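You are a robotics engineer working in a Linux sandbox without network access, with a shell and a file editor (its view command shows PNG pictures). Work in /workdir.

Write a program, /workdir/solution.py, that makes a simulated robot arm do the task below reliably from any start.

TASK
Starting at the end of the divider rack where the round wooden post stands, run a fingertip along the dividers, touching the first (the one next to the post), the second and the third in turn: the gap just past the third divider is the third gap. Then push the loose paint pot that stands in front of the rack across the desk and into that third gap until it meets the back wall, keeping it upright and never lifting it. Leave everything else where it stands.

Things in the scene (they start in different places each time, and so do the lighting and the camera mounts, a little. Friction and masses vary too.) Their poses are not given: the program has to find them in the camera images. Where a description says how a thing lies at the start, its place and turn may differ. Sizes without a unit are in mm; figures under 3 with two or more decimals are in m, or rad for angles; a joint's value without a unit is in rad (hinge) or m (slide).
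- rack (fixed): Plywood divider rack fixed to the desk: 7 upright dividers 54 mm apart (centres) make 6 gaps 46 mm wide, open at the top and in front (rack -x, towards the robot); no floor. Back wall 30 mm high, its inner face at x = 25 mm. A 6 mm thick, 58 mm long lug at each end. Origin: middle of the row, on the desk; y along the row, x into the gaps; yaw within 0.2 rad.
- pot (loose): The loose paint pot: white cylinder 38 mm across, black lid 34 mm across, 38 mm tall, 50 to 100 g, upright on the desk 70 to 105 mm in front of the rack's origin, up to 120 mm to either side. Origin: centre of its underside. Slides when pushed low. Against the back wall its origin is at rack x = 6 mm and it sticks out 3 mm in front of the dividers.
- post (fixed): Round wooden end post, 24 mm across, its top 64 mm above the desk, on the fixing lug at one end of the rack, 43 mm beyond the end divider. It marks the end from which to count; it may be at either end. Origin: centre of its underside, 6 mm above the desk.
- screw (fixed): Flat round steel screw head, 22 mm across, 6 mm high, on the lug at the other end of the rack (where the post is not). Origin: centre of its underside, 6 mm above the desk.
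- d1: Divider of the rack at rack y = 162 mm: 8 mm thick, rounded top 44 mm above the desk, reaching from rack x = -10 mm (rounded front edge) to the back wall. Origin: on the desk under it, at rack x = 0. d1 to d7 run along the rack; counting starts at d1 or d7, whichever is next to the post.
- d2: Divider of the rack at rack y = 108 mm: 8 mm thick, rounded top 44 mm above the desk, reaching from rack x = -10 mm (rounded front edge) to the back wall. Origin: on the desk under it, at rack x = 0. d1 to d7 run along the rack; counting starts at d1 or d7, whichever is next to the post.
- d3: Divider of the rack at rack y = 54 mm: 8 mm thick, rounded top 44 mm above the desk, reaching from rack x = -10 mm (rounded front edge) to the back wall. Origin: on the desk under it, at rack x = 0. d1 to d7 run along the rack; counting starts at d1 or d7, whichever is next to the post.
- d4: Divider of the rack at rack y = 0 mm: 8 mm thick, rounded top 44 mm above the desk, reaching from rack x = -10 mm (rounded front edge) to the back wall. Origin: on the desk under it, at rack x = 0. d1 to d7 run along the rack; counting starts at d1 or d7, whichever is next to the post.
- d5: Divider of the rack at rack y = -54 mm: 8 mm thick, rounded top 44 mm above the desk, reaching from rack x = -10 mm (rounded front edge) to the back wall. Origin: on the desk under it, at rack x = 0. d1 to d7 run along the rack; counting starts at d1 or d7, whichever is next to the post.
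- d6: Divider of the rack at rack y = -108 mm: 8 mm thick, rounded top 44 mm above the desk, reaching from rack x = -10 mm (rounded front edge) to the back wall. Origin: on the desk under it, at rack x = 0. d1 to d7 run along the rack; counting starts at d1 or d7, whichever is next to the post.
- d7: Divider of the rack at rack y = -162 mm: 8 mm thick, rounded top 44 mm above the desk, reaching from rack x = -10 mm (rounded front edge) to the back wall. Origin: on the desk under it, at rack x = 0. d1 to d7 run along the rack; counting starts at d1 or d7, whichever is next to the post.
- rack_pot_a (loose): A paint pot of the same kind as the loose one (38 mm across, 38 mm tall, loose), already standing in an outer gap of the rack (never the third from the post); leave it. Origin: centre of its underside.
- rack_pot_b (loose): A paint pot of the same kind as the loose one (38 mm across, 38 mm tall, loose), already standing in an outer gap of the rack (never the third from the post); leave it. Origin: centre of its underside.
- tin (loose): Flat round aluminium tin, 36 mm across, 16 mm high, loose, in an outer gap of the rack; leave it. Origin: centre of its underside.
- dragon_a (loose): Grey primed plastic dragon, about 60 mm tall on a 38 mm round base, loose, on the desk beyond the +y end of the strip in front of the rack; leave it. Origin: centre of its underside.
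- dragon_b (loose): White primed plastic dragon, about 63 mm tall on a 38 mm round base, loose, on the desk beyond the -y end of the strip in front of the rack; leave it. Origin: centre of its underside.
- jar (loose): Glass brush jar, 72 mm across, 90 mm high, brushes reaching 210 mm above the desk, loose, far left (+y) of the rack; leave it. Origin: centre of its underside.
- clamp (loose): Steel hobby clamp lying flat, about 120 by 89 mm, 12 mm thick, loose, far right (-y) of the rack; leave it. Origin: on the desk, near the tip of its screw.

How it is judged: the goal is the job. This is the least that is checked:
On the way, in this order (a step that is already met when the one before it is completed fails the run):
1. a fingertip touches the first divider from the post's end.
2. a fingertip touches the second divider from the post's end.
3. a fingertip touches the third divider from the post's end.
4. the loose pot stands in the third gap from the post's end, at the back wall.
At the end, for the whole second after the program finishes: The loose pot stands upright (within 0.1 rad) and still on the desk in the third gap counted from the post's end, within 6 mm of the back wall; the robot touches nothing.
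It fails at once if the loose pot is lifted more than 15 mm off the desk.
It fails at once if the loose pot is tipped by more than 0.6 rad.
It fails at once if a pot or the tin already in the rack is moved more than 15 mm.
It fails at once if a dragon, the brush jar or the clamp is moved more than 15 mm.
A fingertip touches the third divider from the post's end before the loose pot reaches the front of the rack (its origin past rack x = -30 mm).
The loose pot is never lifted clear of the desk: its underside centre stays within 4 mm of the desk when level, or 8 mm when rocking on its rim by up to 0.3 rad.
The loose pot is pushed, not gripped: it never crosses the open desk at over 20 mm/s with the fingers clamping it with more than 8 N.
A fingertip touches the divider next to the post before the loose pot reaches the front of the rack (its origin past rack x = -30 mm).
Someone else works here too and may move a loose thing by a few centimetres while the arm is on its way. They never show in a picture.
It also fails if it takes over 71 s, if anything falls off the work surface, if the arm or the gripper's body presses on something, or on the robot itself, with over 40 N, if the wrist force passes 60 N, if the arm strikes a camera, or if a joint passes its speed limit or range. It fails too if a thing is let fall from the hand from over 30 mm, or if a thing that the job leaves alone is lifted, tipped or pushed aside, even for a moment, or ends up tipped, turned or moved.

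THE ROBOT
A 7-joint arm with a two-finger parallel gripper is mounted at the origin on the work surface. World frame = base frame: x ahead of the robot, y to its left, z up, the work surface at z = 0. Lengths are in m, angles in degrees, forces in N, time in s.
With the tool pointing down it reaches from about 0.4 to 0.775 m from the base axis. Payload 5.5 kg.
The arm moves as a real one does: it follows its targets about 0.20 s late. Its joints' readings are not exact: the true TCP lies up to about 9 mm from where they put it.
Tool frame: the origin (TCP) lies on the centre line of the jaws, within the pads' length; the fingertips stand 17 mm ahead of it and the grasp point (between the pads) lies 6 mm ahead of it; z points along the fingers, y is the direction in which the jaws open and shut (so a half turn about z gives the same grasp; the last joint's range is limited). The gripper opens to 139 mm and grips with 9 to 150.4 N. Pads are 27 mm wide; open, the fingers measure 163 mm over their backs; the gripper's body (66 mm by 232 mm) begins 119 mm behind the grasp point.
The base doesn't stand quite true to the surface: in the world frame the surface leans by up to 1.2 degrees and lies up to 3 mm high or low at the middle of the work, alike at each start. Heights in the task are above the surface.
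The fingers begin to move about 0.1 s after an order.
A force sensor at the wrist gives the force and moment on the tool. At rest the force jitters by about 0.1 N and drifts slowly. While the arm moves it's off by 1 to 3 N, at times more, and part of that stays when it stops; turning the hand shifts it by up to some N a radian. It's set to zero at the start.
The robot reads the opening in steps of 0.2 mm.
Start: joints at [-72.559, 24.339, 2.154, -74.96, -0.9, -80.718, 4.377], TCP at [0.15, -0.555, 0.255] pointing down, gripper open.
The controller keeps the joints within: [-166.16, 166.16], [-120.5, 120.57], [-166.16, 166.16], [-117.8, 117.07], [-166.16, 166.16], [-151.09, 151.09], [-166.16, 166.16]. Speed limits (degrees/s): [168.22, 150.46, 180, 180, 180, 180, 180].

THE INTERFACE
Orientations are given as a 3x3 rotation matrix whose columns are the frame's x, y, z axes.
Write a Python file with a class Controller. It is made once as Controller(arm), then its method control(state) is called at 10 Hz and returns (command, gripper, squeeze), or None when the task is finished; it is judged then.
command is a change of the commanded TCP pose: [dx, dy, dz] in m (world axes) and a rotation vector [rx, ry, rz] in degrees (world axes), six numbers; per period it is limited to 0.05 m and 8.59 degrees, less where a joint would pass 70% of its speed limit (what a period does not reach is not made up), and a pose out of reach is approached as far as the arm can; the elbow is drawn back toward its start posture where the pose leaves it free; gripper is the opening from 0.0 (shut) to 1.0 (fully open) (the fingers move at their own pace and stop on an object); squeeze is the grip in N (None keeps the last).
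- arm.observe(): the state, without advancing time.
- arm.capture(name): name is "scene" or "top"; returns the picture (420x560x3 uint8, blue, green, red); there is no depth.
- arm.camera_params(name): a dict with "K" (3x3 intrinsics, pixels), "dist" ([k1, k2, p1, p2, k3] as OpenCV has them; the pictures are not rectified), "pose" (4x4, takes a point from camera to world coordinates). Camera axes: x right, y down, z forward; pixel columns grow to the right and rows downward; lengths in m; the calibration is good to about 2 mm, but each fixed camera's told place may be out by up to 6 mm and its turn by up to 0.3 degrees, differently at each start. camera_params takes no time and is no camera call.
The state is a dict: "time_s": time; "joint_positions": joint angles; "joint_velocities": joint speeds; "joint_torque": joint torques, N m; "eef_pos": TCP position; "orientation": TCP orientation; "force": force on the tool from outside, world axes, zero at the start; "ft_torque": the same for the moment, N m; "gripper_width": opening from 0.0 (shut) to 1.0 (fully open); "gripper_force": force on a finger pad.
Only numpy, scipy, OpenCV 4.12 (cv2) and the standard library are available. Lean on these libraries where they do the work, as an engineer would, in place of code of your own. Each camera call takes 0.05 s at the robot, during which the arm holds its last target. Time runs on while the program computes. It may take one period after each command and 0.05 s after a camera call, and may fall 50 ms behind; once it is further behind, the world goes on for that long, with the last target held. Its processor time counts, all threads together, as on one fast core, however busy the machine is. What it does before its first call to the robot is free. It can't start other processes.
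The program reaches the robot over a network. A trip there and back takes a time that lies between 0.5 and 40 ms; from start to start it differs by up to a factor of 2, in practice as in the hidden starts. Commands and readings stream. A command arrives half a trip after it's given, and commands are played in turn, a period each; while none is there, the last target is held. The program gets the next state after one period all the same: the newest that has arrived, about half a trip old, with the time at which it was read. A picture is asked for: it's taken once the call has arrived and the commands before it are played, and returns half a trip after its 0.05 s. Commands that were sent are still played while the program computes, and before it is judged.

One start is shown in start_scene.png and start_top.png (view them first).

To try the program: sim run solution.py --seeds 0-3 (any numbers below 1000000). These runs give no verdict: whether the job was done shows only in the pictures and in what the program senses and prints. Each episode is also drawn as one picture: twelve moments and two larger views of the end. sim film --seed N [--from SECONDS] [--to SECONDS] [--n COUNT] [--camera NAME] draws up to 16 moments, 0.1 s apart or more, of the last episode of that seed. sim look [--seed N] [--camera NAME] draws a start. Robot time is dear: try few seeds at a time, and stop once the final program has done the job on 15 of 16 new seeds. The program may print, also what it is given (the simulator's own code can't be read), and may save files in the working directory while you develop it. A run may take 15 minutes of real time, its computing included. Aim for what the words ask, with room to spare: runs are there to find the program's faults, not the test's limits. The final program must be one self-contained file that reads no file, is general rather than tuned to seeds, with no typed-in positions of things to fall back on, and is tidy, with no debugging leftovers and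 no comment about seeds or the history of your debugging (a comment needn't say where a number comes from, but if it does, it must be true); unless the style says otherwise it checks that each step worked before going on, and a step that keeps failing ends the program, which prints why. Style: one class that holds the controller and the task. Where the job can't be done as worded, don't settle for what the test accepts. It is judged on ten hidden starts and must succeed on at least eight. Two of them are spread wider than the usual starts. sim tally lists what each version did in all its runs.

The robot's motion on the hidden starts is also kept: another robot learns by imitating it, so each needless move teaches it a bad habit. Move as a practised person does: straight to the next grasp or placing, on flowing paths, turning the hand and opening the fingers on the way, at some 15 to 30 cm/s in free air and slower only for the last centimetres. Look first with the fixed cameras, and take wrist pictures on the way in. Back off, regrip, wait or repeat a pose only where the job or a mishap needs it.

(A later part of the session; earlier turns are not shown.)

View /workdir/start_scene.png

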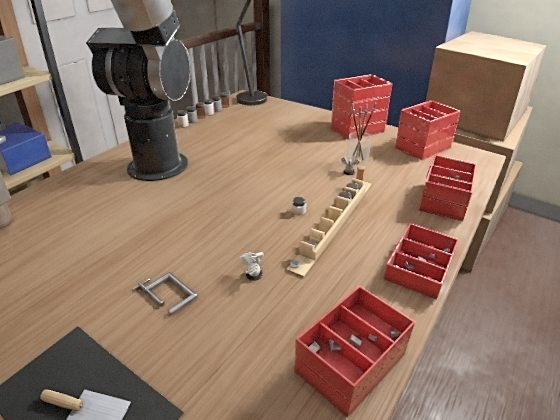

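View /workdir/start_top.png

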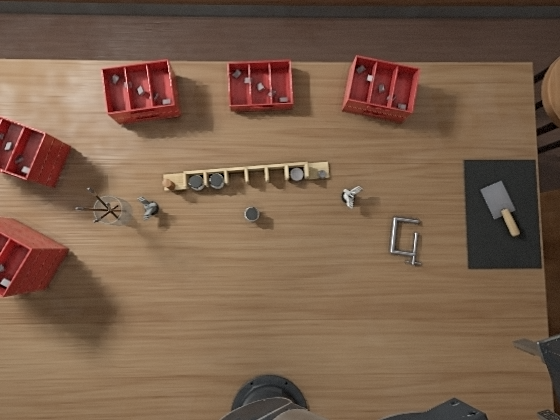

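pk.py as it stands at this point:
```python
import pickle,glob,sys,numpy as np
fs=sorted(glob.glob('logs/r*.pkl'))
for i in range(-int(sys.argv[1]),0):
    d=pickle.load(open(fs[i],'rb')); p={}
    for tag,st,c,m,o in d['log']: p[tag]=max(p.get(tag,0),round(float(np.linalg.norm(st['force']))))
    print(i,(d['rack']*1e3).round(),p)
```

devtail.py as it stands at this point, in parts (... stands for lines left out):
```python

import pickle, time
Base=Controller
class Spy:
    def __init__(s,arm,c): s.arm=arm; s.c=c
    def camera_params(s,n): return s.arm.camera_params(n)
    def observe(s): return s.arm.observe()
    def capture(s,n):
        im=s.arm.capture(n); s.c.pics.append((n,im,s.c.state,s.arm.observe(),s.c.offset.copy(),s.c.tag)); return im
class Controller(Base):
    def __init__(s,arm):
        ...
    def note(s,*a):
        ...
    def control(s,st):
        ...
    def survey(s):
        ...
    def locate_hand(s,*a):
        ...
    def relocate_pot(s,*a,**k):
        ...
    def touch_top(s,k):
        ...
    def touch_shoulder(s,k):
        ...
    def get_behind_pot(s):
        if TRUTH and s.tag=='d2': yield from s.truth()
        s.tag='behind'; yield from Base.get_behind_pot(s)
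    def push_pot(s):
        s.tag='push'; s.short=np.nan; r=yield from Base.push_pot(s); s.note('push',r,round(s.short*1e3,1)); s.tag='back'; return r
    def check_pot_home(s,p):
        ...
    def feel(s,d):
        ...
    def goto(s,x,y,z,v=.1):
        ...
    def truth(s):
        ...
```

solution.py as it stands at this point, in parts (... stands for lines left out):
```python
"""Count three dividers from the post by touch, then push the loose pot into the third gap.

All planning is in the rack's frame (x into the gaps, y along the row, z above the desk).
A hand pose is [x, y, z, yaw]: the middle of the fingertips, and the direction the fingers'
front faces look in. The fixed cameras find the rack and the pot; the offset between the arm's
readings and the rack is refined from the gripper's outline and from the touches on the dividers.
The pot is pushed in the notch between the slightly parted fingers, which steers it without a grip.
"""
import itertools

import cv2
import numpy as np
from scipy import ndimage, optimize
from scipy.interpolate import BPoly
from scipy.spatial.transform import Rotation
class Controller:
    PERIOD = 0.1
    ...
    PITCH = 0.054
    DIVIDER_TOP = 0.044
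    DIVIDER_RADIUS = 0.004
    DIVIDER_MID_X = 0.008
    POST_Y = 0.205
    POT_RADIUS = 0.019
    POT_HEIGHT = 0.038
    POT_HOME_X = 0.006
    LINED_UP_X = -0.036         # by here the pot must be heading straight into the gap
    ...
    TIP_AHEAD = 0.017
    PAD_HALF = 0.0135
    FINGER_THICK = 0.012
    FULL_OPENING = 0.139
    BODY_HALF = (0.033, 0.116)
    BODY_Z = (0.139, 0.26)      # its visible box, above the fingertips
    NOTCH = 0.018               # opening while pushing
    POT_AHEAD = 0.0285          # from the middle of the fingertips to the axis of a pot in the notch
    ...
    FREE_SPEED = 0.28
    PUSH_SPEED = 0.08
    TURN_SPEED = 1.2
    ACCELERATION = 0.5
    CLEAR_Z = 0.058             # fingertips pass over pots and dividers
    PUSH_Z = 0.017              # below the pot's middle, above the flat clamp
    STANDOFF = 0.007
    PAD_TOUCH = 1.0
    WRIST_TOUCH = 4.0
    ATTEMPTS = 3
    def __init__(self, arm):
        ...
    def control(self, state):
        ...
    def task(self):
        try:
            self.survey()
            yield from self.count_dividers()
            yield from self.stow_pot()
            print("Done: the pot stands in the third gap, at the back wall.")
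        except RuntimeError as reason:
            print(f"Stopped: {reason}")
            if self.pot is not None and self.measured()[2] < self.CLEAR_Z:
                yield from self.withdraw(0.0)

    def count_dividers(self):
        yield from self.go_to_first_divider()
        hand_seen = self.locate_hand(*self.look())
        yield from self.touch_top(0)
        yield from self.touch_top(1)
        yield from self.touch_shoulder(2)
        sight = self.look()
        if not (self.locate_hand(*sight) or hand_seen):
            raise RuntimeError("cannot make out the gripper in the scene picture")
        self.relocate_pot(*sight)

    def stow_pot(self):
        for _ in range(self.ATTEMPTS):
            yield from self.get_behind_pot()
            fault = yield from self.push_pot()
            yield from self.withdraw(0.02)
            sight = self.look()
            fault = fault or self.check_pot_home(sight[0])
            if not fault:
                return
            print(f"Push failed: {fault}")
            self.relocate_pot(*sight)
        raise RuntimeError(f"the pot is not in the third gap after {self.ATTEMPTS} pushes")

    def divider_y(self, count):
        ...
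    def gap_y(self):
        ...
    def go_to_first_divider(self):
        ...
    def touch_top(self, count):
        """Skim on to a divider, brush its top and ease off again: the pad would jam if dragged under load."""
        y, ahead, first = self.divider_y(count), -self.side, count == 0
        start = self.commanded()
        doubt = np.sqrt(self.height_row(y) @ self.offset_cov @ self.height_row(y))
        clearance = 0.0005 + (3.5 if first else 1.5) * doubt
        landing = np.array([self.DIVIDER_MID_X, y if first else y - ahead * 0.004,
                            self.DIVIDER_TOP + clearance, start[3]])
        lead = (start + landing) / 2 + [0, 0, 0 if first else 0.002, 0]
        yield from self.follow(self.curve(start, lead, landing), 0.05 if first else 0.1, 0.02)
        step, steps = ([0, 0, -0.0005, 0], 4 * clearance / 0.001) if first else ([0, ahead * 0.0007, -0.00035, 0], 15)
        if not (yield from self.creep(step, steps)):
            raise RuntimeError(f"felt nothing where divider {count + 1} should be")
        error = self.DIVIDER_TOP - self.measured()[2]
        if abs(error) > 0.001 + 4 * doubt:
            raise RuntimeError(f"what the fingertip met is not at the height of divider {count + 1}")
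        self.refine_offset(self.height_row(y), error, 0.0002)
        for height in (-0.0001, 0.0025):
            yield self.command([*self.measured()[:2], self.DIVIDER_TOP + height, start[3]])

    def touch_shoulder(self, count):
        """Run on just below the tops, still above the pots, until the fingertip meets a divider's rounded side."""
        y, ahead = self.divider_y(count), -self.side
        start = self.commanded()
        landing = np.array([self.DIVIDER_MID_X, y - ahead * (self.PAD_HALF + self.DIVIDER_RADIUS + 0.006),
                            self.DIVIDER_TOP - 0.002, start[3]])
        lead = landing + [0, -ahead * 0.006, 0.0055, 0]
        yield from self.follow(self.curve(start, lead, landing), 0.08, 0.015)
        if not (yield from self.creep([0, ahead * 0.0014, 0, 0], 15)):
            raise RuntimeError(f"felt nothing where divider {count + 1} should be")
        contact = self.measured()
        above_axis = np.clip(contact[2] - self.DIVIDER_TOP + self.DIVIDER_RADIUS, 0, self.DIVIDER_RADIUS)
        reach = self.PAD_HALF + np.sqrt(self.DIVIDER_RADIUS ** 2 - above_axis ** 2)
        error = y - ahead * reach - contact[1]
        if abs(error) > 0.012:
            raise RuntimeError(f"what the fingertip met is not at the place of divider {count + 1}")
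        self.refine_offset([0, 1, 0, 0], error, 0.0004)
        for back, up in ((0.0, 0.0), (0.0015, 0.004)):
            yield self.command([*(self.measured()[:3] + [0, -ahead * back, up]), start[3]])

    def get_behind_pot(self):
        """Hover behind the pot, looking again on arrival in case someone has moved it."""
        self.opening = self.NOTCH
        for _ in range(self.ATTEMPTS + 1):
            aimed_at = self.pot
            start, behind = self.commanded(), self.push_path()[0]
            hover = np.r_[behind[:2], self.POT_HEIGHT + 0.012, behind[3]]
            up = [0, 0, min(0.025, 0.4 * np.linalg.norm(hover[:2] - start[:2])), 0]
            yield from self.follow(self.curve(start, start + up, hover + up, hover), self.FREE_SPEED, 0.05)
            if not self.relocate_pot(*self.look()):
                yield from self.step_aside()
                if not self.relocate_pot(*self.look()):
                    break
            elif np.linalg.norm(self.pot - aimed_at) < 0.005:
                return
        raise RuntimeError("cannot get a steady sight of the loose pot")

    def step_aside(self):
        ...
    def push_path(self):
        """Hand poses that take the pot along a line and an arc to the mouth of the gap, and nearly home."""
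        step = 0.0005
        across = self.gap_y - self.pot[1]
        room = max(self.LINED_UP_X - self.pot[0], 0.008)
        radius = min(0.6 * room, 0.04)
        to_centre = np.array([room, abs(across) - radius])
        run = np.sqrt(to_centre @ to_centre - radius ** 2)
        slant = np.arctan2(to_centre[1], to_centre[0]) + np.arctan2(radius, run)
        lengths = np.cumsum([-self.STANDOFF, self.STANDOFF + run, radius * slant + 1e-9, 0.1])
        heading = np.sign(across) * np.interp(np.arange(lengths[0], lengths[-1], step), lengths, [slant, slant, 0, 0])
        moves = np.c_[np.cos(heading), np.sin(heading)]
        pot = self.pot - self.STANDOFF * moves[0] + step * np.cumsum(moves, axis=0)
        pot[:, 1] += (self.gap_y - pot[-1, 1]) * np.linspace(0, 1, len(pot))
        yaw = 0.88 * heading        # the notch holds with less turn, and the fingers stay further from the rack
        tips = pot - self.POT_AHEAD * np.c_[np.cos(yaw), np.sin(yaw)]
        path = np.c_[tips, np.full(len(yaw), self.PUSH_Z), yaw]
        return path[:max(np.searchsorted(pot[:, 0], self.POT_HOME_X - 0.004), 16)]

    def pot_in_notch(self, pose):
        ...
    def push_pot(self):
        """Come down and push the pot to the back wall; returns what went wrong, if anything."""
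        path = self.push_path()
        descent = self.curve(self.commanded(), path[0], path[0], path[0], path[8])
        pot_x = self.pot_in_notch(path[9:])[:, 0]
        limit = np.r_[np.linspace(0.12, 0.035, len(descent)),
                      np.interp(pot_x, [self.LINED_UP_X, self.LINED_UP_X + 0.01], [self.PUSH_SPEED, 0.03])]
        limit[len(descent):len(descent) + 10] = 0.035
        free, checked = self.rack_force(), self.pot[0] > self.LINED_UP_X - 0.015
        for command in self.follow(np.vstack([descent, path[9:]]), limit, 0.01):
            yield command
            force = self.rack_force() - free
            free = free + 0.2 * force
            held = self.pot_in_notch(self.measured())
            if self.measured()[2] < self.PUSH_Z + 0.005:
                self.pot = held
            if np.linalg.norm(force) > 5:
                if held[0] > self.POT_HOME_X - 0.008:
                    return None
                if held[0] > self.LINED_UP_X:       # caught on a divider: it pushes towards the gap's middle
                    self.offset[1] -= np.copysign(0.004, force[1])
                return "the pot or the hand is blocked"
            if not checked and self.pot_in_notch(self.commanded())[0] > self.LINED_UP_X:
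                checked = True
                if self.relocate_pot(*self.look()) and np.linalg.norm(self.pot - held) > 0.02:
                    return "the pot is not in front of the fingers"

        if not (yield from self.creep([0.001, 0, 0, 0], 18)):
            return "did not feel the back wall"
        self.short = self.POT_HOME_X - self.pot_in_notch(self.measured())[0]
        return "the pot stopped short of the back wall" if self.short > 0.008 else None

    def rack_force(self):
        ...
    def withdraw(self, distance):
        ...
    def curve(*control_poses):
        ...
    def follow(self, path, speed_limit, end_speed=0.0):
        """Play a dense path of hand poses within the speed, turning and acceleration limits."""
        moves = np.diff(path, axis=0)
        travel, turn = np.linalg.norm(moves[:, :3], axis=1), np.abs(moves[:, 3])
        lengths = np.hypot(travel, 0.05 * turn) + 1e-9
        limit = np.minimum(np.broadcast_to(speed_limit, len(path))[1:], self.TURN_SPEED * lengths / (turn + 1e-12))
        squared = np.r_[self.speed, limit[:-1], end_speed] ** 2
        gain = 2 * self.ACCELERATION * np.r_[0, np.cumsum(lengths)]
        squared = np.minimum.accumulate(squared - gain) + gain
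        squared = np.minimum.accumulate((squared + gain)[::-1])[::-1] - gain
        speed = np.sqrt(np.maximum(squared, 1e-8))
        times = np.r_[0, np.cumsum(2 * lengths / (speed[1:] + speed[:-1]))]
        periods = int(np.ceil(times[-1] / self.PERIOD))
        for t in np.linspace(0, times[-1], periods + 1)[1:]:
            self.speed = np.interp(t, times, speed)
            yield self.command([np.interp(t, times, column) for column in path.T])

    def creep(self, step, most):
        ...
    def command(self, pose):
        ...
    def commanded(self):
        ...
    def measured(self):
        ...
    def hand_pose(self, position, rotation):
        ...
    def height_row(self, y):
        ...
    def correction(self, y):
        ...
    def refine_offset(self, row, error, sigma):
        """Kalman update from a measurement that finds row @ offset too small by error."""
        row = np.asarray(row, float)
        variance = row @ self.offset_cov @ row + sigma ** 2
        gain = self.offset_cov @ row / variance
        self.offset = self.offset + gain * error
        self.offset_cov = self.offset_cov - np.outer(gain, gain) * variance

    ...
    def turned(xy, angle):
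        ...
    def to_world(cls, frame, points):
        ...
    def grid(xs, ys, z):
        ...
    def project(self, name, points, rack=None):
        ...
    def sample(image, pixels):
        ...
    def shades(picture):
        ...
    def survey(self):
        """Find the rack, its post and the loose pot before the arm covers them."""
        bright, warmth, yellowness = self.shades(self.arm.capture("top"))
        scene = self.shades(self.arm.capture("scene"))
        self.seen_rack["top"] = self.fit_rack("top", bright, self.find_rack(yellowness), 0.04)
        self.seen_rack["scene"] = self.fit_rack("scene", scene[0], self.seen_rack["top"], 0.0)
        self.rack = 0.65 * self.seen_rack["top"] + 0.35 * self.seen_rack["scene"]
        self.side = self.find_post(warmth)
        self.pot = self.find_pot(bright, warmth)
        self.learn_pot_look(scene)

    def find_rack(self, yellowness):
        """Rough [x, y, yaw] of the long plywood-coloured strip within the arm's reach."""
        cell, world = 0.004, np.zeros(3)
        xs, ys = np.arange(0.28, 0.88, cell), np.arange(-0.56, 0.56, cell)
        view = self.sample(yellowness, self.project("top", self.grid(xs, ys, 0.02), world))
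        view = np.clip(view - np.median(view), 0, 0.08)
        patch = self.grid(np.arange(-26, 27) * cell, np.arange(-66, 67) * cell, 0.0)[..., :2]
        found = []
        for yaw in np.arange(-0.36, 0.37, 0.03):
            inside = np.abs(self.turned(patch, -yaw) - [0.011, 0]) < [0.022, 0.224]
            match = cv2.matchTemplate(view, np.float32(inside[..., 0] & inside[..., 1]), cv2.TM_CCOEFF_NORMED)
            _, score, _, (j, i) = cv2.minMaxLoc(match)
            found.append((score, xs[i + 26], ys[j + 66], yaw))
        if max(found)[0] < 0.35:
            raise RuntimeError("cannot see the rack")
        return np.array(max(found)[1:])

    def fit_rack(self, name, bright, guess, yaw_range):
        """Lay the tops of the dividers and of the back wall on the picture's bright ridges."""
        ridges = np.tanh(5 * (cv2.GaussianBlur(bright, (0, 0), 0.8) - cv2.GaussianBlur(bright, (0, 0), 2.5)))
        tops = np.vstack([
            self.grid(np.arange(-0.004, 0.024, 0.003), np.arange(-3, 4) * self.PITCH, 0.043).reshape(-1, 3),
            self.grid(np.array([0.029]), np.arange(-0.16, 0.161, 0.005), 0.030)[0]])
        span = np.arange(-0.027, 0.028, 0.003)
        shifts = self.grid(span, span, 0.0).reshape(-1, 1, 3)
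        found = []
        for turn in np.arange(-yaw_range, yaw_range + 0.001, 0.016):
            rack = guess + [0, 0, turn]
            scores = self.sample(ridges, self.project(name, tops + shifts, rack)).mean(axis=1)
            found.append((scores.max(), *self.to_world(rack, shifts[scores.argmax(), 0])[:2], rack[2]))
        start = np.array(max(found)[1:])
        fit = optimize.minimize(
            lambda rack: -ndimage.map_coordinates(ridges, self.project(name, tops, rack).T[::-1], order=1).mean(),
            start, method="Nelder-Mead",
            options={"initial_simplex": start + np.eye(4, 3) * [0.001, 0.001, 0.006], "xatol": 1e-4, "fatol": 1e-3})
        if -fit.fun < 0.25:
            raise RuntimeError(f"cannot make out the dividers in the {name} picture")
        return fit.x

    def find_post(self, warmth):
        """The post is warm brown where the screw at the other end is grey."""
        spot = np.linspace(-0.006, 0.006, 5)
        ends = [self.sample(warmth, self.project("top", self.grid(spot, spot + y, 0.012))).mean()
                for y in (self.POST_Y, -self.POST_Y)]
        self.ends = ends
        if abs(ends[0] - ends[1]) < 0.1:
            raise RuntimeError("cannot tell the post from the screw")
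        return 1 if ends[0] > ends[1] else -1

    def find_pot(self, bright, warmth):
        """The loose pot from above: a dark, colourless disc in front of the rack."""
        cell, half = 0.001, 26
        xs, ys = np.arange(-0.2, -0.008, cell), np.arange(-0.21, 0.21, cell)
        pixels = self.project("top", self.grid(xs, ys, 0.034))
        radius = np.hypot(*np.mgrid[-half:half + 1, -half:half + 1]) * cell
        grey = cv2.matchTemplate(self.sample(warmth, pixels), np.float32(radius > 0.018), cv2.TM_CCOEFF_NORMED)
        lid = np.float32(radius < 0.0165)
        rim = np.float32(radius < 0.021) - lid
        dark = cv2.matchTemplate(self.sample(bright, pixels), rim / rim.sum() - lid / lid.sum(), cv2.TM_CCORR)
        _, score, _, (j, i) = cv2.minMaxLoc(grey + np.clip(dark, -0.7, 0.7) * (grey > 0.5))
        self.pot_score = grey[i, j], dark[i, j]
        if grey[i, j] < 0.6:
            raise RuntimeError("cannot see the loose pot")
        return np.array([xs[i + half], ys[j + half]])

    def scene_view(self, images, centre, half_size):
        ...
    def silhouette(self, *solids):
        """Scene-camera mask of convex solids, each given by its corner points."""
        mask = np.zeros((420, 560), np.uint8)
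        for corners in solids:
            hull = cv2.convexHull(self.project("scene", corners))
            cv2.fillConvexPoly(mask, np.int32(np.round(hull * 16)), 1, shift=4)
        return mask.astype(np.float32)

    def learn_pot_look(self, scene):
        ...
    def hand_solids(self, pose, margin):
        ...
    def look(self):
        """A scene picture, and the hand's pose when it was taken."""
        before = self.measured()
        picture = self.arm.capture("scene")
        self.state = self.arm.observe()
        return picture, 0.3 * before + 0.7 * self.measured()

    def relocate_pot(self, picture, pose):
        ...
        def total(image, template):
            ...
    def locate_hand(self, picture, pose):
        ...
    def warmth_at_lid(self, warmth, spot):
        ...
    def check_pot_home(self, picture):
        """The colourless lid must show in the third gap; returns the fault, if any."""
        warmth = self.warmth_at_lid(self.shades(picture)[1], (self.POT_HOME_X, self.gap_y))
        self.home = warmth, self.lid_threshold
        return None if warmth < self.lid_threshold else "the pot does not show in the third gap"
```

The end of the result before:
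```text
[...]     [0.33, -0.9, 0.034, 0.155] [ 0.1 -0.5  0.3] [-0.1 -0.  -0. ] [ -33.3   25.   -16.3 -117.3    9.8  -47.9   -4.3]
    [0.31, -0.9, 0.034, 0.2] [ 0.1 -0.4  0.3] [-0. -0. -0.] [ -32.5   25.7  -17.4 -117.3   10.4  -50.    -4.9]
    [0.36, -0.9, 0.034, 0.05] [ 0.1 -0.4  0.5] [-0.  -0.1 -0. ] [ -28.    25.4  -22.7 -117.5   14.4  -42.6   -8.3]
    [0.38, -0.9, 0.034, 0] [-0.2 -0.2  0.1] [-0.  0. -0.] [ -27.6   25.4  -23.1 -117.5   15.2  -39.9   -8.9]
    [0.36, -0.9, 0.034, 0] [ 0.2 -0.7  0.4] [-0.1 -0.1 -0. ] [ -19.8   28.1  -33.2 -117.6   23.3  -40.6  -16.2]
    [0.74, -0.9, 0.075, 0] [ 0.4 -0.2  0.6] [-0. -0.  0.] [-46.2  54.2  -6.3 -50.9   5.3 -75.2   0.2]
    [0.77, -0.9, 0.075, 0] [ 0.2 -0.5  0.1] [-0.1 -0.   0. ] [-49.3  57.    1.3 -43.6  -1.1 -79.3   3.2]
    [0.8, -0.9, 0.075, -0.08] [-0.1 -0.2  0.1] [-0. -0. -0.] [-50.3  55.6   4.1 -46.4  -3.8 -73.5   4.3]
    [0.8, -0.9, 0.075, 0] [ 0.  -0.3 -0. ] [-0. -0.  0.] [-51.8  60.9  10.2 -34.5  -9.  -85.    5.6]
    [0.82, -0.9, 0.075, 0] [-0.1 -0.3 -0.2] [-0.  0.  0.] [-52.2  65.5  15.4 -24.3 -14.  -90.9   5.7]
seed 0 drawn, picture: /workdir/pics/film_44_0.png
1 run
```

```bash
cd /workdir; cat > solution.py <<'E'
"""Count three dividers from the post by touch, then push the loose pot into the third gap.

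All planning is in the rack's frame (x into the gaps, y along the row, z above the desk).
A hand pose is [x, y, z, yaw]: the middle of the fingertips, and the direction the fingers face.
The fixed cameras find the rack and the pot. The offset between the arm's readings and the rack
is then measured from the gripper's outline and from the three touches. The pot is pushed in the
notch between the slightly parted fingers, which steers it without gripping it.
"""
import itertools

import cv2
import numpy as np
from scipy import ndimage, optimize
from scipy.interpolate import BPoly
from scipy.spatial.transform import Rotation


class Controller:
    # Rack and pot
    PITCH = 0.054
    DIVIDER_TOP = 0.044
    DIVIDER_RADIUS = 0.004
    DIVIDER_MID_X = 0.008
    POST_Y = 0.205
    POT_RADIUS = 0.019
    POT_HEIGHT = 0.038
    POT_HOME_X = 0.006
    LINED_UP_X = -0.036         # from here on the pot must head straight into the gap

    # Hand
    TIP_AHEAD = 0.017
    PAD_HALF = 0.0135
    FINGER_THICK = 0.012
    FULL_OPENING = 0.139
    BODY_BOX = ((-0.033, 0.033), (-0.116, 0.116), (0.139, 0.26))    # as seen, from the fingertips
    SHUT = 0.002                # opening while touching
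    NOTCH = 0.018               # opening while pushing
    POT_AHEAD = 0.0285          # from the middle of the fingertips to the axis of a pot in the notch
    UPRIGHT_REACH = 0.39        # nearer to the base than this, the hand leans to spare the elbow

    # Motion
    PERIOD = 0.1
    FREE_SPEED = 0.28
    PUSH_SPEED = 0.08
    ENTRY_SPEED = 0.03
    TURN_SPEED = 1.2
    ACCELERATION = 0.5
    CLEAR_Z = 0.058             # over pots and dividers
    PUSH_Z = 0.017              # below the pot's middle, above the flat clamp
    STANDOFF = 0.007
    ATTEMPTS = 3

    def __init__(self, arm):
        self.arm = arm
        self.cameras = {name: arm.camera_params(name) for name in ("top", "scene")}
        self.state = arm.observe()
        self.target_pos = np.array(self.state["eef_pos"])
        self.target_rot = np.array(self.state["orientation"])
        self.opening = self.SHUT
        self.speed = 0.0
        self.seen_rack = {}     # the rack's [x, y, yaw] according to each camera
        self.rack = None        # the same, averaged
        self.side = None        # +1 if the post is at the rack's +y end, else -1
        self.pot = None         # the loose pot's [x, y]
        self.pot_look = None
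        self.lid_threshold = None
        # Correction to the arm's reading of the fingertips: x, y, z, and z per metre along the row.
        self.offset = np.zeros(4)
        self.offset_cov = np.diag([0.006, 0.006, 0.004, 0.012]) ** 2
        self.steps = self.task()

    def control(self, state):
        self.state = state
        return next(self.steps, None)

    # ------------------------------------------------------------------ the task

    def task(self):
        try:
            self.survey()
            yield from self.count_dividers()
            yield from self.stow_pot()
            print("Done: the pot stands in the third gap, at the back wall.")
        except RuntimeError as reason:
            print(f"Stopped: {reason}")
            if self.side and self.measured()[2] < self.DIVIDER_TOP + 0.005:
                yield from self.withdraw(0.0)

    def count_dividers(self):
        yield from self.go_to_first_divider()
        hand_seen = self.locate_hand(*self.look())
        yield from self.touch_top(0)
        yield from self.touch_top(1)
        yield from self.touch_shoulder(2)
        sight = self.look()
        if not (self.locate_hand(*sight) or hand_seen):
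            raise RuntimeError("cannot make out the gripper in the scene picture")
        self.relocate_pot(*sight)

    def stow_pot(self):
        for _ in range(self.ATTEMPTS):
            yield from self.get_behind_pot()
            fault = yield from self.push_pot()
            yield from self.withdraw(0.02)
            picture, pose = self.look()
            fault = fault or self.check_pot_home(picture)
            if not fault:
                return
            print(f"Push failed: {fault}")
            self.relocate_pot(picture, pose)
        raise RuntimeError(f"the pot is not in the third gap after {self.ATTEMPTS} pushes")

    def divider_y(self, count):
        """Place along the row of a divider, counted from 0 at the post's end."""
        return self.side * (3 - count) * self.PITCH

    @property
    def gap_y(self):
        return self.divider_y(2.5)

    def go_to_first_divider(self):
        """Swing round the base to above the first divider, turning the hand's long body away from the brushes."""
        yaw = np.copysign(np.pi / 2, self.gap_y - self.pot[1])      # the way round that suits the push
        start = self.commanded()
        end = np.array([self.DIVIDER_MID_X, self.divider_y(0) - self.side * 0.004, self.DIVIDER_TOP + 0.022, yaw])
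        a, b = (self.to_world(self.rack, pose[:2]) for pose in (start, end))
        sweep = np.arctan2(b[1], b[0]) - np.arctan2(a[1], a[0])
        tangent = self.turned(a, np.pi / 2 - self.rack[2]) * 1.6 * np.tan(sweep / 4)
        lead = np.r_[start[:2] + tangent, start[2], (start[3] + yaw) / 2]
        near = end + [0, 0, 0.012, 0]
        yield from self.follow(self.curve(start, lead, end + [0, 0, 0.13, 0], near), self.FREE_SPEED, 0.03)
        yield from self.follow(self.curve(near, end), 0.03, 0.03)

    def touch_top(self, count):
        """Skim on to a divider, brush its top and ease off again: the pad would jam if dragged under load."""
        y, ahead = self.divider_y(count), -self.side
        start = self.commanded()
        doubt = np.sqrt(self.height_row(y) @ self.offset_cov @ self.height_row(y))
        if count == 0:      # straight down, as the post is close and the height is still uncertain
            clearance, short, arch, speed, step = 0.0005 + 3.5 * doubt, 0.0, 0.0, 0.05, [0, 0, -0.0005, 0]
        else:
            clearance, short, arch, speed = 0.0005 + 1.5 * doubt, 0.004, 0.002, 0.1
            step = [0, ahead * 0.0007, -0.00035, 0]
        landing = np.array([self.DIVIDER_MID_X, y - ahead * short, self.DIVIDER_TOP + clearance, start[3]])
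        yield from self.follow(self.curve(start, (start + landing) / 2 + [0, 0, arch, 0], landing), speed, 0.02)
        if not (yield from self.creep(step, (2 * clearance + 0.002) / -step[2])):
            raise RuntimeError(f"felt nothing where divider {count + 1} should be")
        error = self.DIVIDER_TOP - self.measured()[2]
        if abs(error) > 0.001 + 4 * doubt:
            raise RuntimeError(f"what the fingertip met is not at the height of divider {count + 1}")
        self.refine_offset(self.height_row(y), error, 0.0002)
        for height in (-0.0001, 0.0025):
            yield self.command([*self.measured()[:2], self.DIVIDER_TOP + height, start[3]])

    def touch_shoulder(self, count):
        """Run on just below the tops, still above the pots, until the fingertip meets a divider's rounded side."""
        y, ahead = self.divider_y(count), -self.side
        start = self.commanded()
        landing = np.array([self.DIVIDER_MID_X, y - ahead * (self.PAD_HALF + self.DIVIDER_RADIUS + 0.006),
                            self.DIVIDER_TOP - 0.002, start[3]])
        yield from self.follow(self.curve(start, landing + [0, -ahead * 0.006, 0.0055, 0], landing), 0.08, 0.015)
        if not (yield from self.creep([0, ahead * 0.0014, 0, 0], 16)):
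            raise RuntimeError(f"felt nothing where divider {count + 1} should be")
        contact = self.measured()
        above_axis = np.clip(contact[2] - self.DIVIDER_TOP + self.DIVIDER_RADIUS, 0, self.DIVIDER_RADIUS)
        reach = self.PAD_HALF + np.sqrt(self.DIVIDER_RADIUS ** 2 - above_axis ** 2)
        error = y - ahead * reach - contact[1]
        if abs(error) > 0.014:
            raise RuntimeError(f"what the fingertip met is not at the place of divider {count + 1}")
        self.refine_offset([0, 1, 0, 0], error, 0.0004)
        for back, up in ((0.0, 0.0), (0.0015, 0.004)):
            yield self.command([*(self.measured()[:3] + [0, -ahead * back, up]), start[3]])

    def get_behind_pot(self):
        """Hover behind the pot, looking again on arrival in case someone has moved it."""
        self.opening = self.NOTCH
        for _ in range(self.ATTEMPTS + 1):
            aimed_at = self.pot
            start, behind = self.commanded(), self.push_path()[0]
            hover = np.r_[behind[:2], self.POT_HEIGHT + 0.012, behind[3]]
            up = [0, 0, min(0.025, 0.4 * np.linalg.norm(hover[:2] - start[:2])), 0]
            yield from self.follow(self.curve(start, start + up, hover + up, hover), self.FREE_SPEED, 0.05)
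            if not self.relocate_pot(*self.look()):
                yield from self.clear_the_view()
                if not self.relocate_pot(*self.look()):
                    break
            elif np.linalg.norm(self.pot - aimed_at) < 0.005:
                return
        raise RuntimeError("cannot get a steady sight of the loose pot")

    def clear_the_view(self):
        """Lift the hand out of the scene camera's view of the desk in front of the rack."""
        start = self.commanded()
        end = np.array([-0.08, self.gap_y, 0.22, 0.0])
        yield from self.follow(self.curve(start, start + [0, 0, 0.08, 0], end), self.FREE_SPEED)

    def push_path(self):
        """Hand poses that take the pot along a line and an arc to the mouth of the gap, and nearly home."""
        step = 0.0005
        across = self.gap_y - self.pot[1]
        room = max(self.LINED_UP_X - self.pot[0], 0.008)
        radius = min(0.6 * room, 0.04)
        to_centre = np.array([room, abs(across) - radius])
        run = np.sqrt(to_centre @ to_centre - radius ** 2)
        slant = np.arctan2(to_centre[1], to_centre[0]) + np.arctan2(radius, run)
        lengths = np.cumsum([-self.STANDOFF, self.STANDOFF + run, radius * slant + 1e-9, 0.1])
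        heading = np.sign(across) * np.interp(np.arange(lengths[0], lengths[-1], step), lengths, [slant, slant, 0, 0])
        moves = np.c_[np.cos(heading), np.sin(heading)]
        pot = self.pot - self.STANDOFF * moves[0] + step * np.cumsum(moves, axis=0)
        yaw = 0.88 * heading        # the notch holds with less turn, and the fingers stay further from the rack
        tips = pot - self.POT_AHEAD * np.c_[np.cos(yaw), np.sin(yaw)]
        path = np.c_[tips, np.full(len(yaw), self.PUSH_Z), yaw]
        return path[:max(np.searchsorted(pot[:, 0], self.POT_HOME_X - 0.004), 12)]

    def pot_in_notch(self, pose):
        return pose[..., :2] + self.POT_AHEAD * np.stack([np.cos(pose[..., 3]), np.sin(pose[..., 3])], axis=-1)

    def push_pot(self):
        """Come down behind the pot and push it to the back wall; returns what went wrong, if anything."""
        path = self.push_path()
        descent, push = self.curve(self.commanded(), path[0], path[0], path[0], path[8]), path[9:]
        push_limit = np.interp(self.pot_in_notch(push)[:, 0] - self.LINED_UP_X, [0, 0.01],
                               [self.PUSH_SPEED, self.ENTRY_SPEED])
        push_limit[:10] = self.ENTRY_SPEED      # meet the pot gently
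        limit = np.r_[np.linspace(0.12, self.ENTRY_SPEED, len(descent)), push_limit]
        look_at_mouth = self.pot[0] < self.LINED_UP_X - 0.015
        free = self.state["force"]
        for command in self.follow(np.vstack([descent, push]), limit, 0.01):
            yield command
            held, low = self.pot_in_notch(self.measured()), self.measured()[2] < self.PUSH_Z + 0.005
            if low:
                self.pot = held
            if self.feels(free, 2.0):
                if low and held[0] > self.POT_HOME_X - 0.008:
                    return None
                if low and held[0] > self.LINED_UP_X:       # caught on a divider, which pushes towards the gap
                    sideways = self.turned((self.state["force"] - free)[:2], -self.rack[2])[1]
                    self.offset[1] -= np.copysign(0.004, sideways)
                return "the pot or the hand is blocked"
            free = 0.8 * free + 0.2 * self.state["force"]
            if look_at_mouth and self.pot_in_notch(self.commanded())[0] > self.LINED_UP_X:
                look_at_mouth = False
                if self.relocate_pot(*self.look()) and np.linalg.norm(self.pot - held) > 0.02:
                    return "the pot is not in front of the fingers"
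        if not (yield from self.creep([0.001, 0, 0, 0], 18)):
            return "did not feel the back wall"
        if self.pot_in_notch(self.measured())[0] < self.POT_HOME_X - 0.008:
            return "the pot stopped short of the back wall"
        return None

    def withdraw(self, distance):
        """Back away from what the fingers face and rise clear of pots and dividers."""
        start = self.measured()
        behind = start - distance * np.r_[np.cos(start[3]), np.sin(start[3]), 0, 0]
        end = np.r_[behind[:2], max(self.CLEAR_Z, start[2] + 0.01), start[3]]
        self.speed = 0.0
        yield from self.follow(self.curve(start, behind, end), 0.15)

    # ------------------------------------------------------------------ motion and touch

    @staticmethod
    def curve(*control_poses):
        return BPoly(np.array(control_poses)[:, None], [0, 1])(np.linspace(0, 1, 120))

    def follow(self, path, speed_limit, end_speed=0.0):
        """Play a dense path of hand poses within the speed, turning and acceleration limits."""
        moves = np.diff(path, axis=0)
        travel, turn = np.linalg.norm(moves[:, :3], axis=1), np.abs(moves[:, 3])
        lengths = np.hypot(travel, 0.05 * turn) + 1e-9
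        limit = np.minimum(np.broadcast_to(speed_limit, len(path))[1:], self.TURN_SPEED * lengths / (turn + 1e-12))
        squared = np.r_[self.speed, limit[:-1], end_speed] ** 2
        gain = 2 * self.ACCELERATION * np.r_[0, np.cumsum(lengths)]
        squared = np.minimum.accumulate(squared - gain) + gain
        squared = np.minimum.accumulate((squared + gain)[::-1])[::-1] - gain
        speed = np.sqrt(np.maximum(squared, 1e-8))
        times = np.r_[0, np.cumsum(2 * lengths / (speed[1:] + speed[:-1]))]
        periods = int(np.ceil(times[-1] / self.PERIOD))
        for t in np.linspace(0, times[-1], periods + 1)[1:]:
            self.speed = np.interp(t, times, speed)
            yield self.command([np.interp(t, times, column) for column in path.T])

    def creep(self, step, most_steps):
        """Repeat a small step until the fingers feel something; returns whether they did."""
        pose, free = self.commanded(), self.state["force"]
        self.speed = 0.02
        for _ in range(int(most_steps)):
            pose = pose + step
            yield self.command(pose)
            if self.feels(free, 1.0):
                return True
        return False

    def feels(self, free_force, pad_force):
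        """Contact shows first on the pads; the noisier wrist sensor covers the rest of the hand."""
        return (self.state["gripper_force"] > pad_force
                or np.linalg.norm(self.state["force"] - free_force) > 4 * pad_force)

    def attitude(self, pose):
        """The hand's turn in the rack's frame, z up the fingers."""
        outward = self.turned(self.rack[:2], -self.rack[2]) + pose[:2]
        reach = np.linalg.norm(outward)
        lean = 2.0 * max(self.UPRIGHT_REACH - reach, 0) * np.r_[-outward[1], outward[0], 0] / reach
        return Rotation.from_rotvec(lean) * Rotation.from_euler("z", pose[3])

    def command(self, pose):
        pose = np.asarray(pose)
        rotation = (Rotation.from_euler("z", self.rack[2]) * self.attitude(pose)).as_matrix() * [1, -1, -1]
        position = self.to_world(self.rack, pose[:3] - self.correction(pose[1])) - self.TIP_AHEAD * rotation[:, 2]
        turn = Rotation.from_matrix(rotation @ self.target_rot.T).as_rotvec(degrees=True)
        change = np.r_[position - self.target_pos, turn]
        self.target_pos, self.target_rot = position, rotation
        return change, self.opening / self.FULL_OPENING, 20.0

    def commanded(self):
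        return self.hand_pose(self.target_pos, self.target_rot)

    def measured(self):
        return self.hand_pose(self.state["eef_pos"], self.state["orientation"])

    def hand_pose(self, position, rotation):
        tip = position + self.TIP_AHEAD * rotation[:, 2]
        tip = np.r_[self.turned(tip[:2] - self.rack[:2], -self.rack[2]), tip[2]]
        yaw = np.arctan2(rotation[1, 0], rotation[0, 0]) - self.rack[2]
        return np.r_[tip + self.correction(tip[1] + self.offset[1]), yaw]

    def height_row(self, y):
        return np.array([0, 0, 1, y - self.divider_y(0)])

    def correction(self, y):
        return np.r_[self.offset[:2], self.height_row(y) @ self.offset]

    def refine_offset(self, row, error, sigma):
        """Kalman update from a measurement that finds row @ offset too small by error."""
        variance = row @ self.offset_cov @ row + sigma ** 2
        gain = self.offset_cov @ row / variance
        self.offset = self.offset + gain * error
        self.offset_cov = self.offset_cov - np.outer(gain, gain) * variance

    # ------------------------------------------------------------------ geometry

    @staticmethod
    def turned(xy, angle):
        c, s = np.cos(angle), np.sin(angle)
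        return np.asarray(xy) @ np.array([[c, s], [-s, c]])

    @classmethod
    def to_world(cls, rack, points):
        points = np.asarray(points, float)
        return np.concatenate([cls.turned(points[..., :2], rack[2]) + rack[:2], points[..., 2:]], axis=-1)

    @staticmethod
    def grid(xs, ys, z):
        return np.stack(np.broadcast_arrays(xs[:, None], ys[None, :], z), axis=-1)

    def project(self, name, points, rack=None):
        """Pixels of rack-frame points. (cv2.projectPoints also builds a Jacobian, too slow for whole grids.)"""
        camera = self.cameras[name]
        world = self.to_world(self.seen_rack[name] if rack is None else rack, points)
        local = (world - camera["pose"][:3, 3]) @ camera["pose"][:3, :3]
        x, y = local[..., 0] / local[..., 2], local[..., 1] / local[..., 2]
        k1, k2, p1, p2, k3 = camera["dist"]
        r2 = x * x + y * y
        scale = 1 + r2 * (k1 + r2 * (k2 + r2 * k3)) + 2 * (p1 * y + p2 * x)
        distorted = np.stack([x * scale + p2 * r2, y * scale + p1 * r2], axis=-1)
        return (distorted * np.diag(camera["K"])[:2] + camera["K"][:2, 2]).astype(np.float32)

    def hand_solids(self, pose, margin):
        """Corners of boxes round the gripper's body, the wrist, the jaw carriers and the two fingers."""
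        jaw = self.state["gripper_width"] * self.FULL_OPENING / 2
        bottom, top = self.BODY_BOX[2]
        boxes = [self.BODY_BOX, [(-0.04, 0.04), (-0.04, 0.04), (top, 0.6)],
                 [(-0.02, 0.02), (-jaw - 0.05, jaw + 0.05), (bottom - 0.015, bottom)]]
        boxes += [[(-self.PAD_HALF, self.PAD_HALF), (y, y + self.FINGER_THICK), (0, bottom)]
                  for y in (jaw, -jaw - self.FINGER_THICK)]
        attitude = self.attitude(pose)
        return [attitude.apply(list(itertools.product(*(np.array(box) + [-margin, margin])))) + pose[:3]
                for box in boxes]

    # ------------------------------------------------------------------ vision

    @staticmethod
    def sample(image, pixels):
        return cv2.remap(image, np.float32(pixels), None, cv2.INTER_LINEAR, borderMode=cv2.BORDER_REPLICATE)

    @staticmethod
    def shades(picture):
        """Log brightness, warmth (red over blue) and yellowness; the last two change little in shadow."""
        blue, green, red = cv2.split(cv2.log(picture.astype(np.float32) + 12))
        return 0.3 * red + 0.6 * green + 0.1 * blue, red - blue, 0.8 * (green - blue) - (red - green)

    def look(self):
        """A scene picture, and the hand's pose when it was taken."""
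        before = self.measured()
        picture = self.arm.capture("scene")
        self.state = self.arm.observe()
        return picture, 0.3 * before + 0.7 * self.measured()

    def survey(self):
        """Find the rack, its post and the loose pot before the arm covers them."""
        bright, warmth, yellowness = self.shades(self.arm.capture("top"))
        scene_bright, scene_warmth, _ = self.shades(self.arm.capture("scene"))
        self.seen_rack["top"] = self.fit_rack("top", bright, self.find_rack(yellowness), 0.04)
        self.seen_rack["scene"] = self.fit_rack("scene", scene_bright, self.seen_rack["top"], 0.0)
        self.rack = 0.65 * self.seen_rack["top"] + 0.35 * self.seen_rack["scene"]
        self.side = self.find_post(warmth)
        self.pot = self.find_pot(bright, warmth)
        self.learn_pot_look(scene_bright, scene_warmth)

    def find_rack(self, yellowness):
        """Rough [x, y, yaw] of the long plywood-coloured strip within the arm's reach."""
        cell = 0.004
        xs, ys = np.arange(0.28, 0.9, cell), np.arange(-0.58, 0.58, cell)
        view = self.sample(yellowness, self.project("top", self.grid(xs, ys, 0.02), np.zeros(3)))
        view = np.clip(view - np.median(view), 0, 0.08)
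        patch = self.grid(np.arange(-26, 27) * cell, np.arange(-66, 67) * cell, 0.0)[..., :2]
        found = []
        for yaw in np.arange(-0.36, 0.37, 0.03):
            strip = np.all(np.abs(self.turned(patch, -yaw) - [0.011, 0]) < [0.022, 0.224], axis=-1)
            _, score, _, (j, i) = cv2.minMaxLoc(cv2.matchTemplate(view, np.float32(strip), cv2.TM_CCOEFF_NORMED))
            found.append((score, xs[i + 26], ys[j + 66], yaw))
        if max(found)[0] < 0.35:
            raise RuntimeError("cannot see the rack")
        return np.array(max(found)[1:])

    def fit_rack(self, name, bright, guess, yaw_range):
        """Lay the tops of the dividers and of the back wall on the picture's bright ridges."""
        ridges = np.tanh(5 * (cv2.GaussianBlur(bright, (0, 0), 0.8) - cv2.GaussianBlur(bright, (0, 0), 2.5)))
        tops = np.vstack([
            self.grid(np.arange(-0.004, 0.024, 0.003), np.arange(-3, 4) * self.PITCH, 0.043).reshape(-1, 3),
            self.grid(np.array([0.029]), np.arange(-0.16, 0.161, 0.005), 0.030)[0]])
        span = np.arange(-0.027, 0.028, 0.003)
        shifts = self.grid(span, span, 0.0).reshape(-1, 1, 3)
        found = []
        for turn in np.arange(-yaw_range, yaw_range + 0.001, 0.016):
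            rack = guess + [0, 0, turn]
            scores = self.sample(ridges, self.project(name, tops + shifts, rack)).mean(axis=1)
            found.append((scores.max(), *self.to_world(rack, shifts[scores.argmax(), 0, :2]), rack[2]))
        start = np.array(max(found)[1:])
        fit = optimize.minimize(
            lambda rack: -ndimage.map_coordinates(ridges, self.project(name, tops, rack).T[::-1], order=1).mean(),
            start, method="Nelder-Mead",
            options={"initial_simplex": start + np.eye(4, 3) * [0.001, 0.001, 0.006], "xatol": 1e-4, "fatol": 1e-3})
        if -fit.fun < 0.2:
            raise RuntimeError(f"cannot make out the dividers in the {name} picture")
        return fit.x

    def find_post(self, warmth):
        """The post is warm brown where the screw at the other end is grey."""
        span = np.linspace(-0.006, 0.006, 5)
        plus, minus = (self.sample(warmth, self.project("top", self.grid(span, span + y, 0.012))).mean()
                       for y in (self.POST_Y, -self.POST_Y))
        if abs(plus - minus) < 0.08:
            raise RuntimeError("cannot tell the post from the screw")
        return 1 if plus > minus else -1

    def find_pot(self, bright, warmth):
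        """The loose pot from above: a colourless disc in front of the rack, its lid darker than its rim."""
        cell, half = 0.001, 26
        xs, ys = np.arange(-0.19, -0.008, cell), np.arange(-0.21, 0.21, cell)
        pixels = self.project("top", self.grid(xs, ys, 0.034))
        radius = np.hypot(*np.mgrid[-half:half + 1, -half:half + 1]) * cell
        grey = cv2.matchTemplate(self.sample(warmth, pixels), np.float32(radius > 0.018), cv2.TM_CCOEFF_NORMED)
        lid = np.float32(radius < 0.0165)
        rim = np.float32(radius < 0.021) - lid
        dark = cv2.matchTemplate(self.sample(bright, pixels), rim / rim.sum() - lid / lid.sum(), cv2.TM_CCORR)
        j, i = cv2.minMaxLoc(grey + np.clip(dark, -0.7, 0.7) * (grey > 0.5))[3]
        if grey[i, j] < 0.55:
            raise RuntimeError("cannot see the loose pot")
        return np.array([xs[i + half], ys[j + half]])

    def scene_view(self, images, centre, half_size):
        """Patches of scene-camera images round a spot, redrawn in rack coordinates at 1 mm a pixel."""
        xs, ys = (c + np.arange(-h, h + 1) * 0.001 for c, h in zip(centre, half_size))
        pixels = self.project("scene", self.grid(xs, ys, 0.022))
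        return [self.sample(image, pixels) for image in images]

    def silhouette(self, shape, solids):
        """Scene-camera mask of convex solids, each given by its corner points."""
        mask = np.zeros(shape, np.uint8)
        for corners in solids:
            hull = cv2.convexHull(self.project("scene", corners))
            cv2.fillConvexPoly(mask, np.int32(np.round(hull * 16)), 1, shift=4)
        return mask.astype(np.float32)

    def learn_pot_look(self, bright, warmth):
        """Remember the pot as the scene camera sees it, for the arm will hide it from the top camera."""
        angles = np.linspace(0, 2 * np.pi, 24)
        rim = self.pot + (self.POT_RADIUS + 0.003) * np.c_[np.cos(angles), np.sin(angles)]
        cylinder = np.vstack([np.c_[rim, np.full(len(rim), z)] for z in (0.0, self.POT_HEIGHT)])
        self.pot_look = self.scene_view([bright, warmth, self.silhouette(bright.shape, [cylinder])], self.pot, (50, 50))
        self.lid_threshold = np.mean([self.warmth_at_lid(warmth, spot)
                                      for spot in (self.pot, (self.POT_HOME_X, self.gap_y))])

    def relocate_pot(self, picture, pose):
        """Match the pot's first appearance wherever the hand leaves it in view; returns whether it was found."""
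        bright, warmth, _ = self.shades(picture)
        clear = 1 - self.silhouette(bright.shape, self.hand_solids(pose, 0.004))
        centre, half = np.array([-0.085, 0.0]), np.array([95, 185])
        *views, clear = self.scene_view([bright, warmth, clear], centre, half + 50)
        *looks, mask = self.pot_look

        def total(image, template):
            return cv2.matchTemplate(image, template, cv2.TM_CCORR)

        # Correlation masked on both sides: by the pot's outline and by the hand's.
        area = total(clear, mask) + 1e-3
        cross, power = 0, 0.003 * mask.sum()
        for view, look, weight in zip(views, looks, (1, 2)):
            view, look = weight * (view - view.mean()), weight * (look - look.mean())
            view_sum, look_sum = total(view * clear, mask), total(clear, look * mask)
            cross += total(view * clear, look * mask) - view_sum * look_sum / area
            power += total(view * view * clear, mask) + total(clear, look * look * mask)
            power -= (view_sum ** 2 + look_sum ** 2) / area
        in_view = area / mask.sum()
        match = np.where(in_view > 0.4, 2 * cross / np.maximum(power, 1) - 0.2 * (1 - in_view), 0)
        spots = centre + (np.stack(np.indices(match.shape), axis=-1) - half) * 0.001
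        match[(spots[..., 0] > -0.02) & (np.abs(spots[..., 1] - self.gap_y) > 0.02)] = 0     # the other gaps
        if match.max() < 0.66:      # a poor likeness only counts where the pot is expected
            match[np.linalg.norm(spots - self.pot, axis=-1) > 0.012] = 0
        _, score, _, (j, i) = cv2.minMaxLoc(match)
        if score < 0.35:
            return False
        self.pot = spots[i, j]
        return True

    def locate_hand(self, picture, pose):
        """Correct the arm's reading by where the edges of the gripper's body lie; returns whether they showed."""
        colours = np.sqrt(picture.astype(np.float32))
        uprights = self.hand_solids(pose, 0.0)[0].reshape(4, 2, 3)
        feet = self.project("scene", uprights[:, 0])
        left, near, right = uprights[[feet[:, 0].argmin(), feet[:, 1].argmax(), feet[:, 0].argmax()]]
        whole = np.linspace(0.1, 0.85, 24)
        beside_jaws = np.r_[np.linspace(0.05, 0.24, 12), np.linspace(0.76, 0.95, 12)]
        outer_edges = [(*left, whole), (*right, whole), (left[0], near[0], beside_jaws), (near[0], right[0], whole)]
        reach = np.arange(-18, 18.1, 0.25)
        rows, contrasts = [], []
        for a, b, along in outer_edges + [(*near, whole)]:
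            points = a + along[:, None] * (b - a)
            pixels = self.project("scene", points)
            normal = self.turned(pixels[-1] - pixels[0], np.pi / 2) / np.linalg.norm(pixels[-1] - pixels[0])
            profiles = self.sample(colours, pixels[:, None] + reach[:, None] * normal)
            halves = ndimage.gaussian_filter1d(profiles, 2, axis=1, order=1).reshape(2, -1, len(reach), 3)
            contrasts.append(np.linalg.norm(np.median(halves, axis=1), axis=-1).mean(axis=0))
            nudged = self.project("scene", points.mean(axis=0) + np.eye(4, 3) * 0.005)
            rows.append(np.r_[(nudged[:3] - nudged[3]) @ normal / 0.005, 0])

        # All edges vote for one shift of the body; then each outer edge near it gives a measurement.
        span = np.arange(-0.03, 0.03, 0.001)
        shifts = np.array([(x, 0, z, 0) for x, z in itertools.product(span, span)])
        expected = np.array(rows) @ shifts.T
        votes = sum(np.interp(e, reach, np.tanh(c / 0.4), 0, 0) for e, c in zip(expected, contrasts))
        if votes.max() < 2:
            return False
        before = self.offset
        for row, contrast, at in zip(rows[:len(outer_edges)], contrasts, expected[:, votes.argmax()]):
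            peak = np.argmax(contrast * (np.abs(reach - at) < 1.5))
            if contrast[peak] > 0.2:
                self.refine_offset(row, reach[peak] - row @ (self.offset - before), 1.0)
        return True

    def warmth_at_lid(self, warmth, spot):
        span = np.linspace(-0.008, 0.008, 7)
        lid = self.grid(spot[0] + span, spot[1] + span, self.POT_HEIGHT)
        return np.percentile(self.sample(warmth, self.project("scene", lid)), 30)

    def check_pot_home(self, picture):
        """The colourless lid must show in the third gap; returns the fault, if any."""
        warmth = self.warmth_at_lid(self.shades(picture)[1], (self.POT_HOME_X, self.gap_y))
        return None if warmth < self.lid_threshold else "the pot does not show in the third gap"
E
python3 - <<'E'
s=open('devtail.py').read()
s=s.replace("s.note('push',r,round(s.short*1e3,1))","s.note('push',r,s.pot_in_notch(s.measured())*1e3,s.offset*1e3)")
s=s.replace("        s.tag='behind'; yield from Base.get_behind_pot(s)","""        if s.tag=='d2': yield from s.stage()
        s.tag='behind'; yield from Base.get_behind_pot(s)""")
s+='''    def stage(s):
        key=int(round(s.rack[0]*1e3)); m=STAGE.get(key) or STAGE.get(key+1) or STAGE.get(key-1)
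        if not m: return
        s.note('STAGE',m); s.tag='stage'
        if m[0]=='offset': s.offset[:2]+=m[1]; return
        if m[0]=='miss':
            base=s.push_pot
            def once():
                s.push_pot=base; s.pot=s.pot+m[1]; return (yield from base())
            s.push_pot=once; return
        d=np.array(m[1]); n=np.linalg.norm(d); u=d/n; a=np.arctan(u[1]/(u[0]+1e-9)); old=s.pot.copy(); home=s.commanded()+[0,0,.003,0]
        s.opening=s.NOTCH; b=np.r_[old-u*.036,.06,a]; up=[0,0,.03,0]
        yield from s.follow(s.curve(home,home+up,b+up,b),.25)
        yield from s.goto(*b[:2],.017); e=old+d-u*.0285; yield from s.goto(*e,.017,.05)
        e=e-u*.006; yield from s.goto(*e,.017,.05); yield from s.goto(*e,.07)
        c=s.commanded(); yield from s.follow(s.curve(c,c+up,home+up,home),.25)
        s.note('moved to',(old+d)*1e3); s.pot=old
        if m[2]: s.relocate_pot(*s.look())
'''
s=s.replace("Base=Controller","Base=Controller\nSTAGE=globals().get('STAGE',{})")
open('devtail.py','w').write(s)
E
cat > dev.sh <<'E'
(cat solution.py; echo "TRUTH=${2:-0}"; echo "STAGE=${3:-{\}}"; cat devtail.py) > dev.py; sim run dev.py --seeds $1
E
sh dev.sh 7,9,15,23 0 "{507:('move',(-.045,0.),0),564:('move',(.033,0.),0),635:('move',(.02,-.025),0),607:('move',(0.,.038),1)}" | grep -v -e stroke -e hand; python3 pk.py 4
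```

```text
seed 7: ran (23.44 s, 0.07 s of it while the program computed)
  peaks (forces smoothed over 0.04 s; joint_speed as a share of its limit): {'wrist_N': 15.04, 'joint_speed': 0.32}
  printed:
    0.0 survey [ 507.25   29.56 -109.95] -1 [-88.   0.]
    8.85 pot True [-88.   0.] [  8.   -99.29] None
    8.85 STAGE ('move', (-0.045, 0.0), 0)
    15.15 moved to [-133.    0.]
    16.52 pot True [-134.   -2.] [-84.97  -3.41] None
    17.19 pot True [-134.   -1.] [-130.5     0.28] None
    19.36 pot True [-43. -25.] [-39.69 -26.91] None
    21.36 push None [  7.81 -27.51] [-1.22  5.6  -4.09  6.66]
    22.13 home None None
    Done: the pot stands in the third gap, at the back wall.
seed 9: ran (26.05 s, 0.07 s of it while the program computed)
  peaks (forces smoothed over 0.04 s; joint_speed as a share of its limit): {'wrist_N': 21.29, 'joint_speed': 0.36}
  printed:
    0.0 survey [563.55  28.04 109.76] 1 [-75. 114.]
    10.13 pot True [-75. 114.] [ 6.91 42.2 ] None
    10.13 STAGE ('move', (0.033, 0.0), 0)
    16.33 moved to [-42. 114.]
    17.4 pot True [-41. 109.] [-69.62 115.67] None
    17.96 pot True [-41. 109.] [-47.34 116.61] None
    19.12 pot True [-41. 108.] [-44.97 133.85] None
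    19.59 pot True [-41. 108.] [-42.03 121.29] None
    23.99 push None [ 4.94 26.39] [ 1.83 10.94 -1.55  5.01]
    24.75 home None None
    Done: the pot stands in the third gap, at the back wall.
seed 15: ran (27.47 s, 0.13 s of it while the program computed)
  peaks (forces smoothed over 0.04 s; joint_speed as a share of its limit): {'wrist_N': 16.29, 'joint_speed': 0.36}
  printed:
    0.0 survey [ 634.58    8.12 -182.96] 1 [ -72. -116.]
    10.53 pot True [ -72. -116.] [ 7.24 98.98] None
    10.53 STAGE ('move', (0.02, -0.025), 0)
    18.08 moved to [ -52. -141.]
    19.54 pot True [ -48. -142.] [ -68.26 -112.47] None
    20.11 pot True [ -48. -142.] [ -51.97 -143.91] None
    25.41 push None [ 3.   26.95] [-4.74  9.56 -1.24  7.62]
    26.17 home None None
    Done: the pot stands in the third gap, at the back wall.
seed 23: ran (21.94 s, 0.13 s of it while the program computed)
  peaks (forces smoothed over 0.04 s; joint_speed as a share of its limit): {'wrist_N': 11.46, 'joint_speed': 0.4}
  printed:
    0.0 survey [ 607.19  -21.84 -161.85] -1 [-89. -49.]
    9.24 pot True [-89. -49.] [  8.37 -42.14] None
    9.24 STAGE ('move', (0.0, 0.038), 1)
    14.19 moved to [-89. -11.]
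    14.27 pot False [-89. -49.] [  3.54 -43.45] None
    15.63 pot True [-90. -11.] [-85.69 -50.14] None
    16.5 pot True [-90. -11.] [-94.22 -13.07] None
    18.07 pot True [-44. -23.] [-40.82 -26.92] None
    19.87 push None [  6.04 -27.4 ] [-1.51  4.53 -4.19  6.97]
    20.63 home None None
    Done: the pot stands in the third gap, at the back wall.
seed 7 drawn, picture: /workdir/pics/film_48_7.png
seed 9 drawn, picture: /workdir/pics/film_48_9.png
seed 15 drawn, picture: /workdir/pics/film_48_15.png
seed 23 drawn, picture: /workdir/pics/film_48_23.png
4 run
-4 [ 607.  -22. -162.] {'start': 3, 'd0': 13, 'd1': 11, 'd2': 9, 'stage': 7, 'behind': 3, 'push': 3, 'back': 9}
-3 [ 507.   30. -110.] {'start': 2, 'd0': 15, 'd1': 13, 'd2': 11, 'stage': 6, 'behind': 2, 'push': 3, 'back': 13}
-2 [564.  28. 110.] {'start': 2, 'd0': 13, 'd1': 22, 'd2': 16, 'stage': 8, 'behind': 2, 'push': 2, 'back': 10}
-1 [ 635.    8. -183.] {'start': 3, 'd0': 15, 'd1': 17, 'd2': 10, 'stage': 7, 'behind': 3, 'push': 2, 'back': 11}
```

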